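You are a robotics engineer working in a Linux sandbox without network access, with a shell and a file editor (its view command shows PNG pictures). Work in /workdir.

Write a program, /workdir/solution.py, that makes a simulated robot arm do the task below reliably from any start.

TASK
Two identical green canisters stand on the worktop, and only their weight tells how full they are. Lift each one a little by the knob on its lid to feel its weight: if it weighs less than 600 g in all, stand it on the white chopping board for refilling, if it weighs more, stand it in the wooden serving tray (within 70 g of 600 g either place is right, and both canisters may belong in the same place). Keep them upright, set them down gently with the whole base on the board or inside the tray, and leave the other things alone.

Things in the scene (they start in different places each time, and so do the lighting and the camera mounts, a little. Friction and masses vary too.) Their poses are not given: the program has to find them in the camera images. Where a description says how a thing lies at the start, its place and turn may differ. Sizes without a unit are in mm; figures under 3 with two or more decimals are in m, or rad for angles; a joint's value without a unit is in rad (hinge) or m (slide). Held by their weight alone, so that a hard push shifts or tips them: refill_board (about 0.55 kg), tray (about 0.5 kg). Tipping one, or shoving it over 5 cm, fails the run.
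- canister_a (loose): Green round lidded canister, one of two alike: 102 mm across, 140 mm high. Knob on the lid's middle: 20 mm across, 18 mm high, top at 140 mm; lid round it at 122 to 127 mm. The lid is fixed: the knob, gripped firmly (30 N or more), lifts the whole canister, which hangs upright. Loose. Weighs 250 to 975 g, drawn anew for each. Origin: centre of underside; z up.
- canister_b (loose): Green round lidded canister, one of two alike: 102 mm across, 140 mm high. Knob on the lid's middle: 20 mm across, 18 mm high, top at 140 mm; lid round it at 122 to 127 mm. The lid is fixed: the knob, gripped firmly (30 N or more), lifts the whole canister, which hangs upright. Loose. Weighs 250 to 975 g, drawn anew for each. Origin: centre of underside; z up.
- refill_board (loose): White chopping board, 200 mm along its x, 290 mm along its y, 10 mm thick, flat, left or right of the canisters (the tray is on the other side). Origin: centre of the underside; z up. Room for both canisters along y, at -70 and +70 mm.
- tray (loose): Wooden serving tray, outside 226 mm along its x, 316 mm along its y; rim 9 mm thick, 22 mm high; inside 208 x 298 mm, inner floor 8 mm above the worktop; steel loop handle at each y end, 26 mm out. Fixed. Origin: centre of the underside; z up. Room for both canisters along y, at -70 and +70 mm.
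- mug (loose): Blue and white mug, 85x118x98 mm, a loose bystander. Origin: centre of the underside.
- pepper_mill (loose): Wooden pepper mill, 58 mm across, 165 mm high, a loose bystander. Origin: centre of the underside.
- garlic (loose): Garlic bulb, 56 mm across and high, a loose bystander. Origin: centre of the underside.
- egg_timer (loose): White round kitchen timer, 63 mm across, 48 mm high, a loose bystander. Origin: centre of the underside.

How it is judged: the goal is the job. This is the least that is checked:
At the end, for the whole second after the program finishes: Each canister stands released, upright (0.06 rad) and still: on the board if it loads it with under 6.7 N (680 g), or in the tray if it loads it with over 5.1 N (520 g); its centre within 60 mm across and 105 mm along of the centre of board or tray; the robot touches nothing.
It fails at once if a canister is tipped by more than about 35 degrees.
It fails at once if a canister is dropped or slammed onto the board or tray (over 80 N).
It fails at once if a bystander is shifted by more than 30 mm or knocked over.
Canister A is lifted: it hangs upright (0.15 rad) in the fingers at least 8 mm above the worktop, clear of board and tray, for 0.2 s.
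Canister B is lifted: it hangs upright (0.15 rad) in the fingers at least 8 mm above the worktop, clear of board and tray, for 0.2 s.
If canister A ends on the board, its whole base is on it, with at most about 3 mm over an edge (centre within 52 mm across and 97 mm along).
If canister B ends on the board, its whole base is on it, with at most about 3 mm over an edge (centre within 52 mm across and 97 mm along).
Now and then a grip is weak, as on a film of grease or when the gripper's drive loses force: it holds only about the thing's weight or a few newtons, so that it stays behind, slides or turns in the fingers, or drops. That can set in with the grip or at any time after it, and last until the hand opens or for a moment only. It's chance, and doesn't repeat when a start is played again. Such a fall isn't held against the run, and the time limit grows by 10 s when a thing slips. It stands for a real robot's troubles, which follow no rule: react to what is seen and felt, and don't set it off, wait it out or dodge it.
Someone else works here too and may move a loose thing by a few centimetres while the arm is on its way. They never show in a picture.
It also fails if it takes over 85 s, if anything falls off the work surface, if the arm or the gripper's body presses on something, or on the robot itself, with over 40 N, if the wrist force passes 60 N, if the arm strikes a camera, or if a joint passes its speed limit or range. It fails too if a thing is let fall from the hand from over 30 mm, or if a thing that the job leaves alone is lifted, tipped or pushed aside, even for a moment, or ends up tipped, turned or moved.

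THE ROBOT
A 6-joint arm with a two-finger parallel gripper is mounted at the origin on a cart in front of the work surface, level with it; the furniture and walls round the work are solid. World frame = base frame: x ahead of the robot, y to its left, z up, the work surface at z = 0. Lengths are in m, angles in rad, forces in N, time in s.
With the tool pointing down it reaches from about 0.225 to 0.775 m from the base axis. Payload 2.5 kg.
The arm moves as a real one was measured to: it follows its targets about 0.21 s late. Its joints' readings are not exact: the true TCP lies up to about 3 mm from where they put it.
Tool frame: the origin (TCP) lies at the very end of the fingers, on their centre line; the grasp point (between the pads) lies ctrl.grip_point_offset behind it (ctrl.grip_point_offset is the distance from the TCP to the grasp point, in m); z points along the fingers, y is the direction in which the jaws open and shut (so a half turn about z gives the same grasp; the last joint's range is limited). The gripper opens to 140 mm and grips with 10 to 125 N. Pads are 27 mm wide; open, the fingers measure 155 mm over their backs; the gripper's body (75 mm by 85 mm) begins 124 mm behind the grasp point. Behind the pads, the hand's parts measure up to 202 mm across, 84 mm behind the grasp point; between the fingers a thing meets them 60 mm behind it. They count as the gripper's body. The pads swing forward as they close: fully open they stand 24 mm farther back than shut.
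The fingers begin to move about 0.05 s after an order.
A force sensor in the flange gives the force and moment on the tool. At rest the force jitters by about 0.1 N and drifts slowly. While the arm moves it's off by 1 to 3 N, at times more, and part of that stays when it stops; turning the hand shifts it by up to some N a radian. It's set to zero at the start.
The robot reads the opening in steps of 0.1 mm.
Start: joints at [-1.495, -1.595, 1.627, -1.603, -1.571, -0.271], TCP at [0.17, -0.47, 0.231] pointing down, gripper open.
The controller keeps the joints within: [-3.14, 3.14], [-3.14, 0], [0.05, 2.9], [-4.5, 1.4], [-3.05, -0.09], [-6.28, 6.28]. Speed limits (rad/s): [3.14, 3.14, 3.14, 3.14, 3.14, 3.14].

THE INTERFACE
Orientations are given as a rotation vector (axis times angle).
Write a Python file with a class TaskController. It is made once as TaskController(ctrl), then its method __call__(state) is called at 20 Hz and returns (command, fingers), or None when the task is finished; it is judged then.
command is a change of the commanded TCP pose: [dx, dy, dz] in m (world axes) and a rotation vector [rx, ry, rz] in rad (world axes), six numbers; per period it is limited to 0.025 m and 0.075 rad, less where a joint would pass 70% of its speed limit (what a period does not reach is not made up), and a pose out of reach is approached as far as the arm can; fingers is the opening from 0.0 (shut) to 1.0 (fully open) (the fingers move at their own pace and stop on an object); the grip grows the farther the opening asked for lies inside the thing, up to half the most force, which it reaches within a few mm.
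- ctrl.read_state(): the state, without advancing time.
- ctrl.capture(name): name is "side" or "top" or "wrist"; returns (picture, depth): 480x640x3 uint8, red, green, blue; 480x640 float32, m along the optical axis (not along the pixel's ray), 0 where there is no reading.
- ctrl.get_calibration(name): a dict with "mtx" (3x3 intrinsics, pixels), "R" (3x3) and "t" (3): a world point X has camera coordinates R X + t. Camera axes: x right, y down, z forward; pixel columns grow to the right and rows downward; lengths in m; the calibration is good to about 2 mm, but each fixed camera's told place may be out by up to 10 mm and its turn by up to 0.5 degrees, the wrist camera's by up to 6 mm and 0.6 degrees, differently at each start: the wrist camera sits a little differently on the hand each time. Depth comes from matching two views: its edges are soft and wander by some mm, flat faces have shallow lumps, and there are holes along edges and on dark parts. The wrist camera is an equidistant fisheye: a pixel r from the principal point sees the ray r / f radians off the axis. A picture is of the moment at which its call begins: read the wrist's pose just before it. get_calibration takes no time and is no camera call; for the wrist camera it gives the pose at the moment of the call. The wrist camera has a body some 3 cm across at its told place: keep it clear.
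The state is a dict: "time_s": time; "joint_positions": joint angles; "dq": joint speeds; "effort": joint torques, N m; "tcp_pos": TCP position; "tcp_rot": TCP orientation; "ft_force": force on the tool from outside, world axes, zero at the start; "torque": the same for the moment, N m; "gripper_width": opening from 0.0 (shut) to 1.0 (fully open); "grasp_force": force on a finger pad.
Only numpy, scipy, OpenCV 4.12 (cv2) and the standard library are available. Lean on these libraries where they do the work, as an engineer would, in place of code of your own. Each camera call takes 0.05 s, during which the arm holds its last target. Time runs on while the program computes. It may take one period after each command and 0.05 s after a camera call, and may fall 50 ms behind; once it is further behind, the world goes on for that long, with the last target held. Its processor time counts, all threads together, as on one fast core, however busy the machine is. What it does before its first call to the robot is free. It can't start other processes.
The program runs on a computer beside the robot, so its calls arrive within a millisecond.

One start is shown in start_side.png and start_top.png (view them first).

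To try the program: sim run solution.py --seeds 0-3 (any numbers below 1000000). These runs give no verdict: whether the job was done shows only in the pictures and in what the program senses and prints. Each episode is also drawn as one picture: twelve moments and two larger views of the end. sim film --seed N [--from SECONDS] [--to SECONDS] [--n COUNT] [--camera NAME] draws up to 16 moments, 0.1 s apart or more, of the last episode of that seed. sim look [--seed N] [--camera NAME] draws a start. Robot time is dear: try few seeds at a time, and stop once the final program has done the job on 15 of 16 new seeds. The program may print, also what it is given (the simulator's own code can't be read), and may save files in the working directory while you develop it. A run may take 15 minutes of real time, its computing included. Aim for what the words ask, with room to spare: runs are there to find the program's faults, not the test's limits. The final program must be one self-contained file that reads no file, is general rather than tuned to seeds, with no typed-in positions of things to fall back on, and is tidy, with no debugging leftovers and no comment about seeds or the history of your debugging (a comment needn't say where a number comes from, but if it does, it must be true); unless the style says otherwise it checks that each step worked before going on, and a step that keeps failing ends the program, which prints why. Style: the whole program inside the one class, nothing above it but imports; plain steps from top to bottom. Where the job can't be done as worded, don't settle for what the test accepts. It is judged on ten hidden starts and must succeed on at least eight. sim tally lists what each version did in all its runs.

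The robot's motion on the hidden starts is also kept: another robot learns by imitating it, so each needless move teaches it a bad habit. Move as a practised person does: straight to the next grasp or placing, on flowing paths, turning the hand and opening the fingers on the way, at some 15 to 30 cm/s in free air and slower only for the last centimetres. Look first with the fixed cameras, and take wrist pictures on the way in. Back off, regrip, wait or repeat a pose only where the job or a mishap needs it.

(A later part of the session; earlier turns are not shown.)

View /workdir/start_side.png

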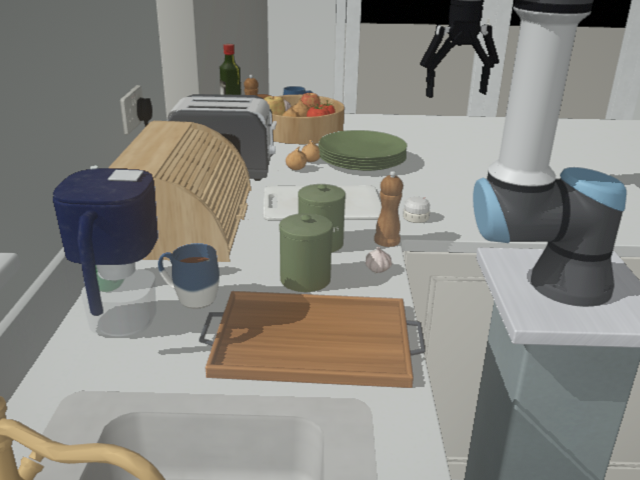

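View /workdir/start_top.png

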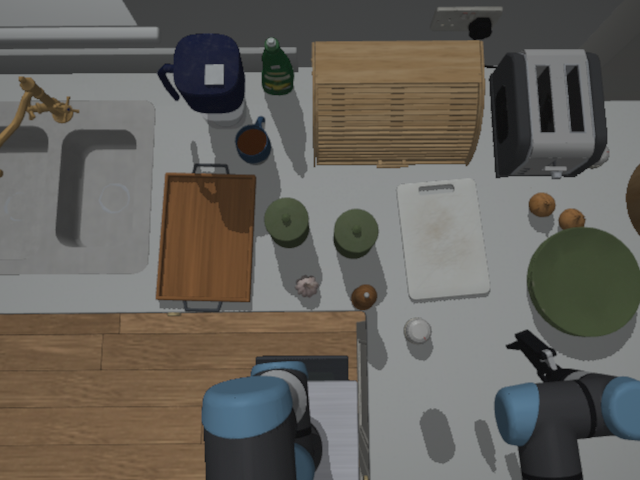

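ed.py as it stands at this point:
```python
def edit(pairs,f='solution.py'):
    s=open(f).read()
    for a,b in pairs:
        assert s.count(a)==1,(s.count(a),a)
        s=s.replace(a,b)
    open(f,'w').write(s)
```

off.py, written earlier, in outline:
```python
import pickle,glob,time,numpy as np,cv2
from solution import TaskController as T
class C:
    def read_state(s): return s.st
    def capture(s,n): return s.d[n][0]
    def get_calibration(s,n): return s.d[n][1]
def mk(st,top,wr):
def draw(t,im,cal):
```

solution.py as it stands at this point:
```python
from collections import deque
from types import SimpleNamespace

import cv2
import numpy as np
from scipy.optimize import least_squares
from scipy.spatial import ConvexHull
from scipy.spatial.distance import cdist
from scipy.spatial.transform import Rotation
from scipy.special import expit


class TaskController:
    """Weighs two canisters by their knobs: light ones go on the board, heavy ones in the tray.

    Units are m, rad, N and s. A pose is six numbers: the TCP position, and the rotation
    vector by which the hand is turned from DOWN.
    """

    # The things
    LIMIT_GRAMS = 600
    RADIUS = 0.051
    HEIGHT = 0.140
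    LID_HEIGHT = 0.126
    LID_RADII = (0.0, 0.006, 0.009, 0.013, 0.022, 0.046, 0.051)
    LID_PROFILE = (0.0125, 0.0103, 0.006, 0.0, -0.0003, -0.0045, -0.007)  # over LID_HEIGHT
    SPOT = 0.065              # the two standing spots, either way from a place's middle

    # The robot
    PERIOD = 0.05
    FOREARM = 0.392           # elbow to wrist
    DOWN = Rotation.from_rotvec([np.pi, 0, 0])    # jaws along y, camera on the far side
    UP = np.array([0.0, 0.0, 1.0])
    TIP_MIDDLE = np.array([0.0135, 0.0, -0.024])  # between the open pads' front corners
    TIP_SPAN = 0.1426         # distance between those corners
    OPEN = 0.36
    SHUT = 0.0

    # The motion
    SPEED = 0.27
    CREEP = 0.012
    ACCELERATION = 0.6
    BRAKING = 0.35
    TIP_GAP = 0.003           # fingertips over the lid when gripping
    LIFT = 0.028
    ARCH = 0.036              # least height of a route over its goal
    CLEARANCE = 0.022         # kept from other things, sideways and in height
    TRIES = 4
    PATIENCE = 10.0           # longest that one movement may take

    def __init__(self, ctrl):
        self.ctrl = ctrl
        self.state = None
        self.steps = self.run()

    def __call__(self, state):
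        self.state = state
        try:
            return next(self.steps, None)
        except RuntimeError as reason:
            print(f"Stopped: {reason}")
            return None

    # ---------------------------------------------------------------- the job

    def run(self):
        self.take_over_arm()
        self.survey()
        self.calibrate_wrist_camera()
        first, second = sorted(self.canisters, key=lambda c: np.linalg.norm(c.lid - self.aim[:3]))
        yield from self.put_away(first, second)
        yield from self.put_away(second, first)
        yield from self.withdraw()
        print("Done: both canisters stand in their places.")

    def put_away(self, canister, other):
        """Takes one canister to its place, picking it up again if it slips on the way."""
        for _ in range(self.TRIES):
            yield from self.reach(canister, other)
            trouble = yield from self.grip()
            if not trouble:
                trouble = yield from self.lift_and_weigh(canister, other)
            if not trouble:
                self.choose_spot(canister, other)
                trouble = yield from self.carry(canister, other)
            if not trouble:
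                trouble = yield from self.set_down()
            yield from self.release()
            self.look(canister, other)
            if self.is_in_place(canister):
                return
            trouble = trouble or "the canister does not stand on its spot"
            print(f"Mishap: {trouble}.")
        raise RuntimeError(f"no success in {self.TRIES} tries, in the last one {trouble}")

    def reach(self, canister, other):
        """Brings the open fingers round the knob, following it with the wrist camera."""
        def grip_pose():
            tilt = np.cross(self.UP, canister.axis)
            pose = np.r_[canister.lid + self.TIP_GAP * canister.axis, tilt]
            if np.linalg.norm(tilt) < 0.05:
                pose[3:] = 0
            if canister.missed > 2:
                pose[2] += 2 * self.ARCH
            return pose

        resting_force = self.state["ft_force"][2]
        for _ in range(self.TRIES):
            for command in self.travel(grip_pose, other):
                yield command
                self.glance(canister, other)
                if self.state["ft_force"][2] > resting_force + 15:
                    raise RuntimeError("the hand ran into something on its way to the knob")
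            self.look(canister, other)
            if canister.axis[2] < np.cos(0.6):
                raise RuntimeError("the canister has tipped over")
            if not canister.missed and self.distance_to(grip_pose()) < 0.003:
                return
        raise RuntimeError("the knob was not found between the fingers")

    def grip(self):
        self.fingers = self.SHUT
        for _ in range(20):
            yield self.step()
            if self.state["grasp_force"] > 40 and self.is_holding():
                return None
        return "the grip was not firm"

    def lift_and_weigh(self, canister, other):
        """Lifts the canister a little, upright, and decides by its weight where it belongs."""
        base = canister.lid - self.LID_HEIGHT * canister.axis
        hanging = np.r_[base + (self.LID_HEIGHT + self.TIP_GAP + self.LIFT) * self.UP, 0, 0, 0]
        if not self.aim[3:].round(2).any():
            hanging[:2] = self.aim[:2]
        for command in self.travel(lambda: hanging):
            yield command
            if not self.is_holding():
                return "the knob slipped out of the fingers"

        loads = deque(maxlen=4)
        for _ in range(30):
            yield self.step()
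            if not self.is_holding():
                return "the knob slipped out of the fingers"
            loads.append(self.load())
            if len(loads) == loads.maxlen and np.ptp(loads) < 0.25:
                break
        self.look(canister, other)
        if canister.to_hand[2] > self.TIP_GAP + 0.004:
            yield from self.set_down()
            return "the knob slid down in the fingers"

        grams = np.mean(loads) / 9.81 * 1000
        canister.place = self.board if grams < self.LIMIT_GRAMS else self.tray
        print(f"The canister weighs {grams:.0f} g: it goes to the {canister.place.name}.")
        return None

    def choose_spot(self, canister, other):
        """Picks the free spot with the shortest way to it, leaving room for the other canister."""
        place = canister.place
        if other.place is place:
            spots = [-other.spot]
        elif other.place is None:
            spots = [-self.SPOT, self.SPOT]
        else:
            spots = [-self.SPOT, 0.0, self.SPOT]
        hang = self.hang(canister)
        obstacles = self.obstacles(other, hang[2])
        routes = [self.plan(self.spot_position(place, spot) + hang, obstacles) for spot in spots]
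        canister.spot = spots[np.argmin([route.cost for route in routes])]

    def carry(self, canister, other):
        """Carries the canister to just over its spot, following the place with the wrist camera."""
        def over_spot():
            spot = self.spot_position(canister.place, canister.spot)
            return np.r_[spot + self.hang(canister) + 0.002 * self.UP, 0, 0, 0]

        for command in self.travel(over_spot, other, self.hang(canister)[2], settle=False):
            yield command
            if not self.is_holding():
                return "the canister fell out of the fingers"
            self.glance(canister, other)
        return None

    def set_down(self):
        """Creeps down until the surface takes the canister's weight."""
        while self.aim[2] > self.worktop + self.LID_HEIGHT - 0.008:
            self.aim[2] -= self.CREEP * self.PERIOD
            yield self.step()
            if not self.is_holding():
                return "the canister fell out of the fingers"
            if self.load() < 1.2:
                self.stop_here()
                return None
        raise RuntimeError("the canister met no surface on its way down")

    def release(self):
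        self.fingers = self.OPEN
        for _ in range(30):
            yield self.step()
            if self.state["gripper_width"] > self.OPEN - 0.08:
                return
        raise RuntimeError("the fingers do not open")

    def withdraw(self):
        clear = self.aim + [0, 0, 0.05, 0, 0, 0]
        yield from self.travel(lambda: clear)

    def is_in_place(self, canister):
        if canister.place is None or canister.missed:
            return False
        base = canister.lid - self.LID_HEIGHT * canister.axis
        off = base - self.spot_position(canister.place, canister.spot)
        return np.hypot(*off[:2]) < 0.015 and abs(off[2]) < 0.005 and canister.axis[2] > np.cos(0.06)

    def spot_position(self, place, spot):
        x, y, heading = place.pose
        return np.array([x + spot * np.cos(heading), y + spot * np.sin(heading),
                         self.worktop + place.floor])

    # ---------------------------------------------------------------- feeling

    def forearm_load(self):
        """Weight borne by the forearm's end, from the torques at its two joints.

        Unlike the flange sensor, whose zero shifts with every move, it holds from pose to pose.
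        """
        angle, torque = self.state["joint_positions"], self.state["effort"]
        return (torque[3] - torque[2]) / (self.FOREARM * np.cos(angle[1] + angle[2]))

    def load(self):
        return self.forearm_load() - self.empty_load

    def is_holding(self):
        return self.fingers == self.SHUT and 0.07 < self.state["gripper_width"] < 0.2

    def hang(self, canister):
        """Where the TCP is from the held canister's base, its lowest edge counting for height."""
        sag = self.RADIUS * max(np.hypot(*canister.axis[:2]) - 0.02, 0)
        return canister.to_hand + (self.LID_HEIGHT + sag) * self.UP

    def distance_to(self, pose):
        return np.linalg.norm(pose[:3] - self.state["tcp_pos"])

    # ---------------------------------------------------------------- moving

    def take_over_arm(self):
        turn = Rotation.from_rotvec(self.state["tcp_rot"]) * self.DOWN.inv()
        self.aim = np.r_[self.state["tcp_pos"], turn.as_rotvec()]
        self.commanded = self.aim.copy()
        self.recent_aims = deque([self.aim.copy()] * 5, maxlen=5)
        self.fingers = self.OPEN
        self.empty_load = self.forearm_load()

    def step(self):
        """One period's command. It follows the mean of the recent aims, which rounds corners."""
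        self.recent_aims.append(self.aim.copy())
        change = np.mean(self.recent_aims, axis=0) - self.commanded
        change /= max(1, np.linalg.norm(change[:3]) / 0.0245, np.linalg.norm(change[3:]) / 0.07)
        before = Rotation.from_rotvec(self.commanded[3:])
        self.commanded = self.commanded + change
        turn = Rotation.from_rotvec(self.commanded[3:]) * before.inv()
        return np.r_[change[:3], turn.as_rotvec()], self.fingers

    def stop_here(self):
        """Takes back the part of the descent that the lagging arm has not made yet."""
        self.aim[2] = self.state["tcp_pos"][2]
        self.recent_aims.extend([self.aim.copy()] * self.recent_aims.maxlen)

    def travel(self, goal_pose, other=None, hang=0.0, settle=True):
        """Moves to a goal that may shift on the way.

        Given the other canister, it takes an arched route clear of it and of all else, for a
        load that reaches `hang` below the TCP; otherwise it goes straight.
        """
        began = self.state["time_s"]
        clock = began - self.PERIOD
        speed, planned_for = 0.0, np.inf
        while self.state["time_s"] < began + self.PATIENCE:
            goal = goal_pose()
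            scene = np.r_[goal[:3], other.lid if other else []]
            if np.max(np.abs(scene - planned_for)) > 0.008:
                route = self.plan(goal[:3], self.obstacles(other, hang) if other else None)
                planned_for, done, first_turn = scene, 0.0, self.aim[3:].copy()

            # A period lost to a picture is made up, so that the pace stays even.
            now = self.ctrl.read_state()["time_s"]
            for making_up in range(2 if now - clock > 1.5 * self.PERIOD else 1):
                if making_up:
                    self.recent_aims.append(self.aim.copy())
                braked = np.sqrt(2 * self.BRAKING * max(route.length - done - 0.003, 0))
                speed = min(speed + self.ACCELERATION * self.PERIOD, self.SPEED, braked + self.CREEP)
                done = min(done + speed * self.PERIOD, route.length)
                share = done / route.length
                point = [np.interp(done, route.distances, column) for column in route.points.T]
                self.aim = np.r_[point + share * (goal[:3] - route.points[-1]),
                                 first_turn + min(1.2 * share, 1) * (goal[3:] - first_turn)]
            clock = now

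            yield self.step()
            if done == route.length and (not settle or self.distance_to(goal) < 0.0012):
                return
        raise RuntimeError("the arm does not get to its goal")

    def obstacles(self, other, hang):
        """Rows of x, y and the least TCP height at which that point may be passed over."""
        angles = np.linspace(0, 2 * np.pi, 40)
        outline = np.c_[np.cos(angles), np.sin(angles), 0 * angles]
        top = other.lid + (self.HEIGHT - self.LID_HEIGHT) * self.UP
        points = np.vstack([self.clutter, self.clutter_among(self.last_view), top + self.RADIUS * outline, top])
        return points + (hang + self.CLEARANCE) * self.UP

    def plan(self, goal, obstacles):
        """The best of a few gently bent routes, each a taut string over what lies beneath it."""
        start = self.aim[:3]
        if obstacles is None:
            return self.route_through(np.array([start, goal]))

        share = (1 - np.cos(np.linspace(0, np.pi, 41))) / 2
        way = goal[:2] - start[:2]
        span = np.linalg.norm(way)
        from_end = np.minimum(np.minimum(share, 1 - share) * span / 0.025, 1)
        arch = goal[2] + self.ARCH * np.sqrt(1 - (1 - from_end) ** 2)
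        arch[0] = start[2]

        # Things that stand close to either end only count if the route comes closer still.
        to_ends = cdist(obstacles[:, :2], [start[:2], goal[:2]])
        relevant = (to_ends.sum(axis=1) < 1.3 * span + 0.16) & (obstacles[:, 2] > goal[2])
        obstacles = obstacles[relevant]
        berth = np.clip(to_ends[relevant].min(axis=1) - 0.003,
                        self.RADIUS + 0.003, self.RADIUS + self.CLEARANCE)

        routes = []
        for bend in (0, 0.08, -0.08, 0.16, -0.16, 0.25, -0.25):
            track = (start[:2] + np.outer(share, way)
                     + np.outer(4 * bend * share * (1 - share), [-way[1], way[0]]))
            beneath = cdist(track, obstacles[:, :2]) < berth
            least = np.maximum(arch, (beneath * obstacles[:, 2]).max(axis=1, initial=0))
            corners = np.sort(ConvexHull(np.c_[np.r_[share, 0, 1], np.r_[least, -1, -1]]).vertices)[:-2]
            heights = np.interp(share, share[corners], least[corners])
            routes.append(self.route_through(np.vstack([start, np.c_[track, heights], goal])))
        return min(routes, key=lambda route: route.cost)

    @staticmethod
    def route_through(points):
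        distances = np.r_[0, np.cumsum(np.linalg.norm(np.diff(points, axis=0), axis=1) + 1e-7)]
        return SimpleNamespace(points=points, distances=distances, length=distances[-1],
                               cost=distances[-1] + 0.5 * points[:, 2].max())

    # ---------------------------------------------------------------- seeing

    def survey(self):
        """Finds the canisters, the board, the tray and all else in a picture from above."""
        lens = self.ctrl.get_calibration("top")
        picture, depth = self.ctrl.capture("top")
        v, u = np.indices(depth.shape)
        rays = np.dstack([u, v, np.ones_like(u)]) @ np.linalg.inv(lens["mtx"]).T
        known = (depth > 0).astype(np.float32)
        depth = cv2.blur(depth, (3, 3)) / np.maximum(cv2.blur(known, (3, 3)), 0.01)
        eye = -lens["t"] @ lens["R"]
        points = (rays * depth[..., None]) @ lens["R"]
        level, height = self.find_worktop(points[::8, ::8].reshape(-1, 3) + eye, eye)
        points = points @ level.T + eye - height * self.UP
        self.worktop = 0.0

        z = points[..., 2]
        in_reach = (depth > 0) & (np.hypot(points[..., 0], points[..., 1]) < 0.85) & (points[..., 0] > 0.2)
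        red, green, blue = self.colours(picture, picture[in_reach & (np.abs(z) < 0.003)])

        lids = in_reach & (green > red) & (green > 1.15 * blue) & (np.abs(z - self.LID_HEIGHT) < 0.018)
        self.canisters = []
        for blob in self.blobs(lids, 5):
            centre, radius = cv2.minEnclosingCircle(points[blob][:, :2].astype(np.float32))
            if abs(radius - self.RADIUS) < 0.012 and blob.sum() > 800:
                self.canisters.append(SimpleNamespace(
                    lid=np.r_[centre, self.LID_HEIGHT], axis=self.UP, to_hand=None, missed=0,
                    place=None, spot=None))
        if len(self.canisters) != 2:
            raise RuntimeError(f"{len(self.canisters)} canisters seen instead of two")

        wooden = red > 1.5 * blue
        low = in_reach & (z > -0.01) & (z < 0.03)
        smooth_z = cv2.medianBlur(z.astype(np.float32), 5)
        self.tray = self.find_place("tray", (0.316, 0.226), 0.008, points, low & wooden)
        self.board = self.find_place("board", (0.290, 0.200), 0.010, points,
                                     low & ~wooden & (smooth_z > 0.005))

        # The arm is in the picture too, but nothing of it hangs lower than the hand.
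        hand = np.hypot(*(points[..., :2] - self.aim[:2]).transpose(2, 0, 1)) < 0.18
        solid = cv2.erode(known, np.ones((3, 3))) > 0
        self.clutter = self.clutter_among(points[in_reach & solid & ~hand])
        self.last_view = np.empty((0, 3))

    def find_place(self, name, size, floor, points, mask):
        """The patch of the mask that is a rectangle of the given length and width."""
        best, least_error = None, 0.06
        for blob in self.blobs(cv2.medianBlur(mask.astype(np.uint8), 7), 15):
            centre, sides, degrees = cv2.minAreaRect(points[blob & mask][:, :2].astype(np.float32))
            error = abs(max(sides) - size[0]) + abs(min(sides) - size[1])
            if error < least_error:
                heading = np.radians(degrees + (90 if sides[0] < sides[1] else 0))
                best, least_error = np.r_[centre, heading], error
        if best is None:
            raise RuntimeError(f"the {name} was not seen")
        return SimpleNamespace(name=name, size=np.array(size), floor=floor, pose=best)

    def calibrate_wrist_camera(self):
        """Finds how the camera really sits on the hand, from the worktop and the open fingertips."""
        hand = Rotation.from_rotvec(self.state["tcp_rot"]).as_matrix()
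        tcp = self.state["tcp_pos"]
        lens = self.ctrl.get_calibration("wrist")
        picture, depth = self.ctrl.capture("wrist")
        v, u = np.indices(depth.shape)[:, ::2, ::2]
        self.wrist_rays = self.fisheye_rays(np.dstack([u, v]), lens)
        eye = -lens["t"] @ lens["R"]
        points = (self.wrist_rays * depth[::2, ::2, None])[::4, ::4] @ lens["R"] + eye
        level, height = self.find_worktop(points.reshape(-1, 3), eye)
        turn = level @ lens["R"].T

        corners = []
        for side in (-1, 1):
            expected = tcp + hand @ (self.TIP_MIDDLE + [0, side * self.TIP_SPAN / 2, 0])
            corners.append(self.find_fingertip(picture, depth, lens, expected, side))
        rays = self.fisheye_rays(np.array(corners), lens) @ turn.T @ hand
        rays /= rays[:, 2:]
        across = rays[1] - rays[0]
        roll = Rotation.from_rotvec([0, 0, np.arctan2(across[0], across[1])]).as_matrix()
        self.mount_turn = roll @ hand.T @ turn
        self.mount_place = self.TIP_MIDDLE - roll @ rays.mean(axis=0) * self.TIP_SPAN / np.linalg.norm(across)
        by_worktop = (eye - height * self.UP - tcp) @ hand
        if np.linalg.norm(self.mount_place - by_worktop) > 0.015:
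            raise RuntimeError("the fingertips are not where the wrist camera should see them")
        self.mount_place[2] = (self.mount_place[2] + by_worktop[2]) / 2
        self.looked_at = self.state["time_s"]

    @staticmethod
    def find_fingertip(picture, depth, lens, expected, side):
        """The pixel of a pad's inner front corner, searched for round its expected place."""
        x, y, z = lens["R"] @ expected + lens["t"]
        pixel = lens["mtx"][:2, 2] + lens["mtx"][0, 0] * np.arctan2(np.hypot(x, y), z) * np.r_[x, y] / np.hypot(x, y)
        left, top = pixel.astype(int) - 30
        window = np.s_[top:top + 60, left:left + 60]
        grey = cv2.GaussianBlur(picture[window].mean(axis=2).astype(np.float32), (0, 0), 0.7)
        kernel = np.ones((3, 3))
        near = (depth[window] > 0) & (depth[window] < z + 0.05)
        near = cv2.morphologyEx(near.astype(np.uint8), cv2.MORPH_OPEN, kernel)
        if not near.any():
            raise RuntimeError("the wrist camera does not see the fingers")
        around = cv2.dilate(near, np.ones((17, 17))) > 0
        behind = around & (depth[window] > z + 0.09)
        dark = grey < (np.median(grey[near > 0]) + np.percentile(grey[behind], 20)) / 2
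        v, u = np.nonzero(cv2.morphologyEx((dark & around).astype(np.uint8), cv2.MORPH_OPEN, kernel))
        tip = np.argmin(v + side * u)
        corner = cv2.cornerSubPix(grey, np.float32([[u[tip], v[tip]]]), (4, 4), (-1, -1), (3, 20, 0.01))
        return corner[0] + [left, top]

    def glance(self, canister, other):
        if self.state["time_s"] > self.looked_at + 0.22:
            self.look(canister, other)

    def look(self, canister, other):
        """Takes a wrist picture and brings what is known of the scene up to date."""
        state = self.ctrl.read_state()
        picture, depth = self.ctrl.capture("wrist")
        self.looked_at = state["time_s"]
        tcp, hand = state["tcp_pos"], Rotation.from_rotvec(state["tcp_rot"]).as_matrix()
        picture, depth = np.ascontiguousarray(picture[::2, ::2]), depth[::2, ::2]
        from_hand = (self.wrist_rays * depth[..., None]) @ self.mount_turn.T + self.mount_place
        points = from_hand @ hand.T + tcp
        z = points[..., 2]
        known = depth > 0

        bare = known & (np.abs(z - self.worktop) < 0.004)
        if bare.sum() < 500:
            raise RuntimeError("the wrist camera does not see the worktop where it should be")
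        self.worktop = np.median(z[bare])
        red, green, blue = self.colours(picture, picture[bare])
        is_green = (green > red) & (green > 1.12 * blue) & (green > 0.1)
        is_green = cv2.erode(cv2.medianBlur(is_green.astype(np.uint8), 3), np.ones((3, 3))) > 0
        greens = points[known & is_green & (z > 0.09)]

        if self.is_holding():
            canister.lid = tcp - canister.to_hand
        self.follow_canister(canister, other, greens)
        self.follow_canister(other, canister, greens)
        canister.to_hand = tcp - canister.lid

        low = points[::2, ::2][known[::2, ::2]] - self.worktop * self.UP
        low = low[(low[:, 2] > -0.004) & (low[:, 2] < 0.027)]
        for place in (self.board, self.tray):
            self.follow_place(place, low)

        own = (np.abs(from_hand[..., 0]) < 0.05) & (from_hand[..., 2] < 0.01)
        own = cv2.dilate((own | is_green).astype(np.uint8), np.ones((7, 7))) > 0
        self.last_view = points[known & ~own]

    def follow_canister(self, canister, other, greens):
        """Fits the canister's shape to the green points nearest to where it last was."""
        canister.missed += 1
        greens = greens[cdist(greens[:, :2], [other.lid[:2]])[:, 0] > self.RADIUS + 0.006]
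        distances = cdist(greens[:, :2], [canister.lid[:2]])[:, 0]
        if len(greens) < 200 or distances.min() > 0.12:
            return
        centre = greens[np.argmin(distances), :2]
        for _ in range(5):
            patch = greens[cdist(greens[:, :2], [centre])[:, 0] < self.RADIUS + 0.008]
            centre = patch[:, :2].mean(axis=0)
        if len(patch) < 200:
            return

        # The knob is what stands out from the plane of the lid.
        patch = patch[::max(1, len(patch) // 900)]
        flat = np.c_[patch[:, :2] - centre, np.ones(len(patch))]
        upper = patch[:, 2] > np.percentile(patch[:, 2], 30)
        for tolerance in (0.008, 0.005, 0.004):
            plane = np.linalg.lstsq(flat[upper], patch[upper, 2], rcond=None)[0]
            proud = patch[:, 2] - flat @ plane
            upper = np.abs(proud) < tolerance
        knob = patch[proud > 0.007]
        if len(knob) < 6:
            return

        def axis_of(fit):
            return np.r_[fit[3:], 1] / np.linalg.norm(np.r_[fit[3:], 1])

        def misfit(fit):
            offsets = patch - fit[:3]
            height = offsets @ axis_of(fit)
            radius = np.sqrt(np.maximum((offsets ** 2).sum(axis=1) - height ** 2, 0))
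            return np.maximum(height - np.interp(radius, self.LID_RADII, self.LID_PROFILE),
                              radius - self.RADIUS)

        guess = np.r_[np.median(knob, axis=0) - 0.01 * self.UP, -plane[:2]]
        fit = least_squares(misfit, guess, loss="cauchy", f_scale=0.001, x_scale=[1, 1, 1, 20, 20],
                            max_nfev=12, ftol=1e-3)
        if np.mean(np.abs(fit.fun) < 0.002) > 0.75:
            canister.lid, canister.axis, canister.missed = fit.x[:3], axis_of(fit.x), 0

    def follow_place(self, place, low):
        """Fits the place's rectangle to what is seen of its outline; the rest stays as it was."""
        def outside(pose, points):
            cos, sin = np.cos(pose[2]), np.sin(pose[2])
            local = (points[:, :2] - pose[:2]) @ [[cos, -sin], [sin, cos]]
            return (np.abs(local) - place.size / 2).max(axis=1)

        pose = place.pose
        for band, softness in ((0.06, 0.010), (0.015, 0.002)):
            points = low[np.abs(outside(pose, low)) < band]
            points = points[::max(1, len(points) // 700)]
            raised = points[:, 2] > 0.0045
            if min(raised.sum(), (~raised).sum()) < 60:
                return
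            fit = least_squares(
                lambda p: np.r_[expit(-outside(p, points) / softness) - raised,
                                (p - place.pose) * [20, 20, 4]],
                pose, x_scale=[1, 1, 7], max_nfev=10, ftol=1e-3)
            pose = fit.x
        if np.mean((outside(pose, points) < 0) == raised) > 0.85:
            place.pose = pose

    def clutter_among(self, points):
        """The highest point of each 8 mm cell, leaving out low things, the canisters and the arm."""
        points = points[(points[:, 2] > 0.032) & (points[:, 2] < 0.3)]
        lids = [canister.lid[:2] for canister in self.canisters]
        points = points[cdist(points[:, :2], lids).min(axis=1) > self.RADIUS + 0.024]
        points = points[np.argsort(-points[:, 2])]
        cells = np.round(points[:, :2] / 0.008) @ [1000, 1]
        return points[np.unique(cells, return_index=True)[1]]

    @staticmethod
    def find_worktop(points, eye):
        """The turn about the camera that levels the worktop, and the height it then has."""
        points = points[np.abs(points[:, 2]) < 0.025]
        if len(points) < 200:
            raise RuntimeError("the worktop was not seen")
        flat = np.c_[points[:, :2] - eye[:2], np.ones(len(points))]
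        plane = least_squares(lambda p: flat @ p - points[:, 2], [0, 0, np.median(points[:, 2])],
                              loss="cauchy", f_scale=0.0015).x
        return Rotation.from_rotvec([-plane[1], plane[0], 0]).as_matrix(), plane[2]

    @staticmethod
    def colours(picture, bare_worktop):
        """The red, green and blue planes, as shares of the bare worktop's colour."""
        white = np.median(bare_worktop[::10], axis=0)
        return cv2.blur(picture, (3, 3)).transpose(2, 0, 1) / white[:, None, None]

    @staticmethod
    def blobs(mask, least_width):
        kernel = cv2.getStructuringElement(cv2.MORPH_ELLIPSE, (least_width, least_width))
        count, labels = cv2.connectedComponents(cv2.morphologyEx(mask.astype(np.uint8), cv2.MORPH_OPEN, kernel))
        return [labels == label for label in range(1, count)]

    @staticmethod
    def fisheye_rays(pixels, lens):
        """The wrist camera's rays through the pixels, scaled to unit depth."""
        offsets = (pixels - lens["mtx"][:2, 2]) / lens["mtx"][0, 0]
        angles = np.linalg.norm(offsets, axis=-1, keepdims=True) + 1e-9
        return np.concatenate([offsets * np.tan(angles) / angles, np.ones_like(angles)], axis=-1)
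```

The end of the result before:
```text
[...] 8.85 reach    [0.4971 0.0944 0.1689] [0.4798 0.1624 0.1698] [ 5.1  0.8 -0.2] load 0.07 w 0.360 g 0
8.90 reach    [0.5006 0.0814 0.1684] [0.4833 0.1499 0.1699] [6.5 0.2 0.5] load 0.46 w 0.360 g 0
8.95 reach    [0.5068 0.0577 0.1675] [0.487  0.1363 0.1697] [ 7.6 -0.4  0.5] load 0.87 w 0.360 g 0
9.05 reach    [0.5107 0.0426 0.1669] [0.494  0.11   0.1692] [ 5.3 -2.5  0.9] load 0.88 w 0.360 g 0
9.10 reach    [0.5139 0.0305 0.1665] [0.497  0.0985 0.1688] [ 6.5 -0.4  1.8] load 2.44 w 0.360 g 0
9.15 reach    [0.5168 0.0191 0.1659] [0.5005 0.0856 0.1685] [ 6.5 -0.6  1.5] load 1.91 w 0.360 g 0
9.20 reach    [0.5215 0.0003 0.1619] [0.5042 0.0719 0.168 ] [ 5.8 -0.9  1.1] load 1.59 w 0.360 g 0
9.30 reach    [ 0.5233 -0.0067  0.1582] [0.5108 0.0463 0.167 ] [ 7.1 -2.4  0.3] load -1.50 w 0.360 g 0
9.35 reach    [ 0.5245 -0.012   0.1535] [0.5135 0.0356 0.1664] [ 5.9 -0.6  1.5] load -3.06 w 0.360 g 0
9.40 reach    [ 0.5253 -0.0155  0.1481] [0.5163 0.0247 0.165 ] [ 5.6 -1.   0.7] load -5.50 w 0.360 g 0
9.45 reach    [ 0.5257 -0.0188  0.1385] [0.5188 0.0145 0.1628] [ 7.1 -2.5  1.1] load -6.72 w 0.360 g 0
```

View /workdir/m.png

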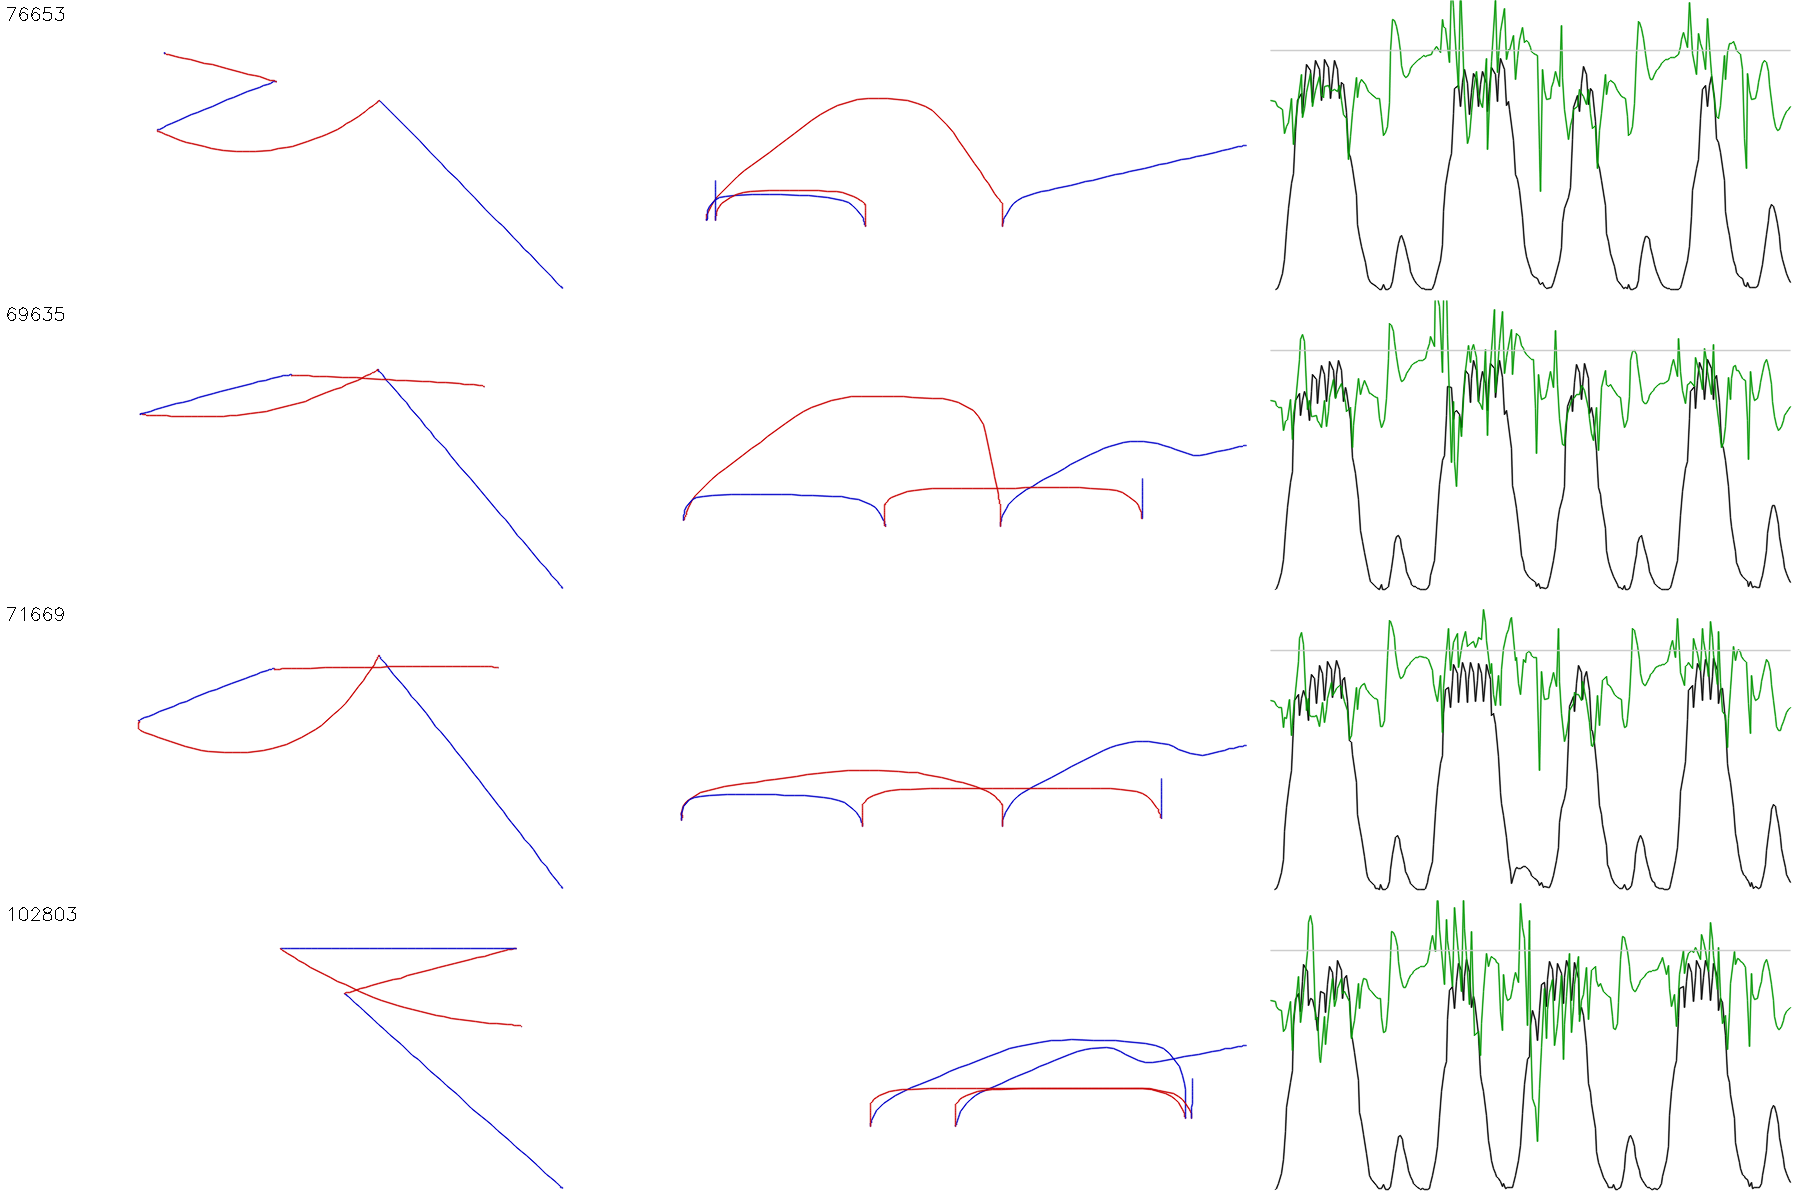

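```bash
cd /workdir; python3 - <<'E'
from ed import edit
s=open('solution.py').read()
a=s.index("    def step(self):");b=s.index("    def obstacles(")
s=s[:a]+'''    def command(self):
        """One period's command. It follows the mean of the recent aims, which rounds corners."""
        change = np.mean(self.recent_aims, axis=0) - self.commanded
        change /= max(1, np.linalg.norm(change[:3]) / 0.0245, np.linalg.norm(change[3:]) / 0.07)
        before = Rotation.from_rotvec(self.commanded[3:])
        self.commanded = self.commanded + change
        turn = Rotation.from_rotvec(self.commanded[3:]) * before.inv()
        return np.r_[change[:3], turn.as_rotvec()], self.fingers

    def hold(self):
        """One period's command with the aim left where it is."""
        self.recent_aims.extend([self.aim.copy()] * 2)
        return self.command()

    def stop_here(self):
        """Takes back the part of the descent that the lagging arm has not made yet."""
        self.aim[2] = self.state["tcp_pos"][2]
        self.recent_aims.extend([self.aim.copy()] * self.recent_aims.maxlen)

    def travel(self, goal_pose, canister=None, other=None, settle=True):
        """Moves to a goal that may shift on the way.

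        Given the canisters, it watches the scene with the wrist camera and takes an arched
        route clear of everything; otherwise it goes straight.
        """
        began = clock = self.ctrl.read_state()["time_s"]
        tick = self.PERIOD / 2
        speed, planned_for = 0.0, np.inf
        while clock < began + self.PATIENCE:
            goal = goal_pose()
            scene = np.r_[goal[:3], other.lid if other else []]
            if np.max(np.abs(scene - planned_for)) > 0.008:
                route = self.plan(goal[:3], self.obstacles(canister, other) if other else None)
                planned_for, done, first_turn = scene, 0.0, self.aim[3:].copy()

            # The period lost to a picture is made up half before and half after it.
            now = self.ctrl.read_state()["time_s"]
            interval = 0.22 if self.distance_to(goal) < 0.15 else 0.45
            picture_due = other is not None and now + self.PERIOD > self.looked_at + interval
            until = now + self.PERIOD + (tick if picture_due else 0)
            for _ in range(min(round((until - clock) / tick), 3)):
                braked = np.sqrt(2 * self.BRAKING * max(route.length - done - 0.003, 0))
                speed = min(speed + self.ACCELERATION * tick, self.SPEED, braked + self.CREEP)
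                done = min(done + speed * tick, route.length)
                share = done / route.length
                point = [np.interp(done, route.distances, column) for column in route.points.T]
                self.aim = np.r_[point + share * (goal[:3] - route.points[-1]),
                                 first_turn + min(1.2 * share, 1) * (goal[3:] - first_turn)]
                self.recent_aims.append(self.aim.copy())
            clock = until

            yield self.command()
            at_rest = self.distance_to(goal) < 0.003 and np.abs(self.state["dq"]).max() < 0.03
            if done == route.length and (at_rest or not settle):
                return
            if picture_due:
                self.look(canister, other)
        raise RuntimeError("the arm does not get to its goal")

'''+s[b:]
a=s.index("    def follow_place(");b=s.index("    def clutter_among(")
s=s[:a]+'''    def follow_place(self, place, on_it, beside_it):
        """Fits the place's rectangle to what is seen of its outline; the rest stays as it was."""
        def outside(pose, points):
            cos, sin = np.cos(pose[2]), np.sin(pose[2])
            local = (points - pose[:2]) @ [[cos, -sin], [sin, cos]]
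            return (np.abs(local) - place.size / 2).max(axis=1)

        seen = np.vstack([on_it, beside_it])[:, :2]
        pose = place.pose
        for band, softness in ((0.06, 0.010), (0.015, 0.002)):
            chosen = np.flatnonzero(np.abs(outside(pose, seen)) < band)
            chosen = chosen[::max(1, len(chosen) // 900)]
            points, is_on = seen[chosen], chosen < len(on_it)
            if min(is_on.sum(), (~is_on).sum()) < 60:
                return
            pose = least_squares(
                lambda p: np.r_[expit(-outside(p, points) / softness) - is_on,
                                (p - place.pose) * [20, 20, 4]],
                pose, x_scale=[1, 1, 7], max_nfev=10, ftol=1e-3).x
        if np.mean((outside(pose, points) < 0) == is_on) > 0.85:
            moved = np.hypot(*(pose - place.pose)[:2]) > 0.005
            place.pose = pose if moved else place.pose + 0.3 * (pose - place.pose)

'''+s[b:]
s=s.replace("yield self.step()","yield self.hold()")
open('solution.py','w').write(s)
edit([
("deque([self.aim.copy()] * 5, maxlen=5)","deque([self.aim.copy()] * 10, maxlen=10)"),
("if canister.missed > 2:","if canister.missed > 1 and np.hypot(*(pose - self.aim)[:2]) < 0.05:"),
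("""self.travel(grip_pose, other):
                yield command
                self.glance(canister, other)
""","""self.travel(grip_pose, canister, other):
                yield command
"""),
("self.travel(over_spot, other, self.hang(canister)[2], settle=False)","self.travel(over_spot, canister, other, settle=False)"),
("""fingers"
            self.glance(canister, other)
""","""fingers"
"""),
('''    def glance(self, canister, other):
        if self.state["time_s"] > self.looked_at + 0.22:
            self.look(canister, other)

''',''),
("def obstacles(self, other, hang):","def obstacles(self, canister, other):"),
("        return points + (hang + self.CLEARANCE) * self.UP","        below_hand = self.hang(canister)[2] if self.is_holding() else 0.0\n        return points + (below_hand + self.CLEARANCE) * self.UP"),
("self.obstacles(other, hang[2])","self.obstacles(canister, other)"),
("0.07 < self.state","0.03 < self.state"),
("np.mean(loads) /","(loads[-1] + loads[-2]) / 2 /"),
("""            routes.append(self.route_through(np.vstack([start, np.c_[track, heights], goal])))
""","""            route = self.route_through(np.vstack([start, np.c_[track, heights], goal]))
            route.cost = route.length + heights.max() + 0.6 * abs(bend) * span
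            routes.append(route)
"""),
("""length=distances[-1],
                               cost=distances[-1] + 0.5 * points[:, 2].max())""","length=distances[-1])"),
("""        low = points[::2, ::2][known[::2, ::2]] - self.worktop * self.UP
        low = low[(low[:, 2] > -0.004) & (low[:, 2] < 0.027)]
        for place in (self.board, self.tray):
            self.follow_place(place, low)
""","""        # Where the view goes past the worktop's edge, it counts as bare at the worktop's level.
        height = z - self.worktop
        wooden = red > 1.5 * blue
        eye = tcp + hand @ self.mount_place
        beyond = points[known & (height < -0.05)] - eye
        beyond = eye + beyond * (self.worktop - eye[2]) / beyond[:, 2:]
        beside = np.vstack([points[bare & ~wooden], beyond])[::3]
        self.follow_place(self.board, points[known & ~wooden & (np.abs(height - 0.01) < 0.005)][::3], beside)
        self.follow_place(self.tray, points[known & wooden & (np.abs(height - 0.015) < 0.012)][::3], beside)
"""),
])
E
cat > replay.py <<'E'
from off import *
import sys
def load(k):
    P=sum([pickle.load(open(f,'rb')) for f in sorted(glob.glob(f'data/i{k}_*.pkl'))],[])
    up=lambda a:a if a.shape[0]==480 else a.repeat(2,0).repeat(2,1)
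    return [(st,((up(im),up(d)),cal)) for n,st,cal,im,d in P]
if __name__=='__main__':
  for k in sys.argv[1:]:
    P=load(k);c,t=mk(P[0][0],P[0][1],P[1][1]);a,b=t.canisters;o=[];T_=[]
    for st,w in P[2:]:
        c.st=t.state=st;c.d['wrist']=w;t0=time.process_time();t.look(a,b);T_.append(time.process_time()-t0);o.append(np.r_[t.tray.pose,t.board.pose])
    o=np.array(o);print(max(T_));print(((o-np.median(o,0))*1000).round().astype(int).T)
E
OMP_NUM_THREADS=1 python3 replay.py 76653 69635 71669 102803
```

```text
t 0.07 0.01 [array([ 0.5288, -0.0175]), array([ 0.4885, -0.1684])] [ 0.4952 -0.3637  0.0124] [0.4952 0.2004 3.0548] [ 0.0759  0.0078 -0.2237] 1761
0.03232240999999991
[[  1   1   1   1  -6  -6  -5  -5  -5  -4  -4  -4  -4  -4  -3  -3  -3  -2  -2  -1   0   1   1   2   2   2   2   2   1   1   0   0   0   0   0   0   0   0   1]
 [  1   1   1   1   1   0   0   0   0   0  -1  -1  -1  -1  -1   0   0   0   0   1   1   1   1   1   0   0   0   0   0   0   0   0  -1  -1   0   0   0   0   0]
 [ -6  -6  -6  -3  10   5   4   4   2   1   1   1   1   1   0  -1  -1  -1  -2  -2  -1  -1   0   1   1   0  -1  -1  -1  -1   0   1   2   2   1  -1  -2  -1   0]
 [ -2  -3  -3  -3  -3  -3  -3  -2  -2  -2  -2  -2  -2  -1  -1  -1  -1   0   0   1   1   1   1   1   1   1   1   1   1   1   0   0   0   0   0   0   0   0   0]
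 [  1   2   2   2   2   2   2   1   1   0   0   0   0   0   0   0   0   0   0   0   0   0   0   0   0   0   0   0   0  -1  -1  -1  -1  -1  -1  -1  -1  -1  -1]
 [-11  -7  -5  -3  -1  -1   0  -1  -1   0   1   1   0   0   0   0  -1   0  -1   0   1   1   1   1   1   1   1   2   0   1   1   0   0   2   1  -1  -3  -3  -3]]
t 0.05 0.01 [array([ 0.5303, -0.1643]), array([ 0.5228, -0.0191])] [ 0.5001 -0.34    3.0666] [0.5187 0.2386 0.0509] [ 0.0744  0.0087 -0.2303] 1888
0.027826559999999834
[[  0   0   0   0  -3  -3  -3  -4  -4  -4  -3  -3  -3  -3  -3  -2  -2  -1  -1  -1   0   1   2   3   3   3   4   3   3   3   2   2   1   1   1   1   0   0   0  -1  -2  -2  -2]
 [  4   4   4   4  -1  -1  -1  -1  -1  -1  -1  -1  -1  -1  -1  -1  -1   0   0   0   1   1   1   2   2   2   2   1   1   1   1   1   0   0   0   0   0   0   0   0   0   0   0]
 [-16 -16 -16 -16  -9  -8  -6  -5  -4  -1   0   1   0   1   0   0  -2  -1  -2  -2  -1  -3  -1   1   2   2   3   2   2   1   1   1   1   1   0   1   1  -1   0   0   5   5   5]
 [ -7  -6  -5  -4  -3  -3  -2  -2  -1  -1  -1  -1  -1  -1  -1  -1   0   0   1   1   1   2   2   2   2   2   2   2   2   1   1   1   1   1   1   1   1   0   0   0  -1  -1  -1]
 [  1   2   2   2   2   2   1   1   1   0   0   0   0   0   0   0   0   0   0   0   0   0   0   0   0   0   0   0   0   0   0   0   0   0   0   0   0   0   0   0   0   0   0]
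 [-18 -13  -9  -8  -6  -1  -2   0  -2   0   1   1   2   1   1  -1   1   1   1   3   1  -1  -1  -1  -1  -1  -1  -1   0  -2   1   0   0  -1   0   1   2   1   0   0   1   2   3]]
t 0.04 0.01 [array([ 0.556 , -0.1708]), array([0.5354, 0.0036])] [ 0.469  -0.3603  3.0899] [0.5085 0.2266 3.0172] [ 0.0722  0.0069 -0.2282] 1885
0.031465839999999634
[[  3   3   3   3   3  -5  -5  -5  -4  -4  -3  -3  -3  -2  -2  -2  -2  -1  -1  -1  -1  -2  -1   5   5   5   4   5   4   4   4   3   3   2   2   2   2   1   1   1   0   0  -1  -1  -1  -1]
 [  0   0   0   0   0   0   0   0   0  -1  -1  -1  -1  -1  -1  -1  -1  -1   0   0   1   1   1   1   1   1   1   1   1   1   1   1   1   0   0   0   0   0   0   0   0   0  -1  -1  -1  -1]
 [-14 -14 -14 -14 -14   0   1   2   2   2   2   3   2   2   2   3   1   0   1   0   1  -5  -2   4   3   2   1   0  -1  -3  -3  -2  -3  -2  -1  -1  -2  -2  -1  -2  -1   0   1   1   1   1]
 [ -5  -5  -4  -4  -3  -3  -2  -2  -1  -1  -1  -1  -1  -1  -1  -1  -1   0   0   1   1   1   1   1   1   1   1   1   1   1   2   2   1   1   1   1   1   1   1   0   0   0   0  -1  -1  -2]
 [  1   2   2   2   2   2   2   1   1   0   0   0   0  -1  -1  -1  -1   0   0   0   0   0   0   0   0   0   0   0   0   0   0   0   0   0   0   0   0   0   0   0   0  -1  -1  -1   0   0]
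 [ -3  -1   0   0   0  -1   0  -1  -1   1   0  -1  -1  -1   1   2   0  -1   0   1   0   0   0   0   0   0   0   0   0   0  -3  -2  -2  -2  -2  -2   0   0   0   1  -1   2   0   0  -2  -1]]
t 0.04 0.01 [array([0.5648, 0.0035]), array([ 0.4899, -0.1026])] [ 0.4996 -0.3958  0.0814] [0.5008 0.2044 3.0294] [ 0.0765  0.0065 -0.2218] 1845
0.02812962000000052
[[-3 -3 -3 -4 -3 -3 -2 -2 -1  0  0  0  0  0  1  1  1  0 -1 -1 -1 -1 -1 -1 -1 -1 -1 -1  0  0  0  1  1  1  2  2  2  2  1  1  1  1  1  1  1]
 [ 5  5  5  5  4  3  2  2  1  1  1  0  0  0  0  0  0  0  0  0  0  0  0  0  0  0  0  0  0  0  0  0  0  0  0  0  0  0  0  0  0  0  0  0  0]
 [-5 -5 -5  0  2  1 -1  0  1  1  0 -1  0 -1 -1 -1 -2 -2 -2 -2 -2 -2 -2 -2 -2  1  0  0  0  1  1  0  0 -1 -1  1  1  1  2  3  2  2  2  2  2]
 [-5 -4 -4 -3 -2 -2 -1 -1  0  0  0  0  1  1  1  1  0  0  0  0 -1 -1 -1 -2 -2 -2 -1 -1  0  0  0  0  1  1  1  1  1  1  1  1  1  0  0 -1 -1]
 [ 4  4  4  4  4  3  3  2  2  1  1  1  1  1  0  0  0  0  0  0  0  0  0  0  0  0  0  0 -1 -1  0  0  0  0 -1 -1 -1  0  0  0  0  0  1  1  1]
 [ 2  2  1  1  0  0  1  0 -1 -1 -2 -1 -1  0  0  1 -1  1  1  1  2  3  4  4  2  0  0 -1  0  0 -3 -3 -4 -4 -4 -3 -2 -3 -2 -2  0  2  1  0  0]]
```

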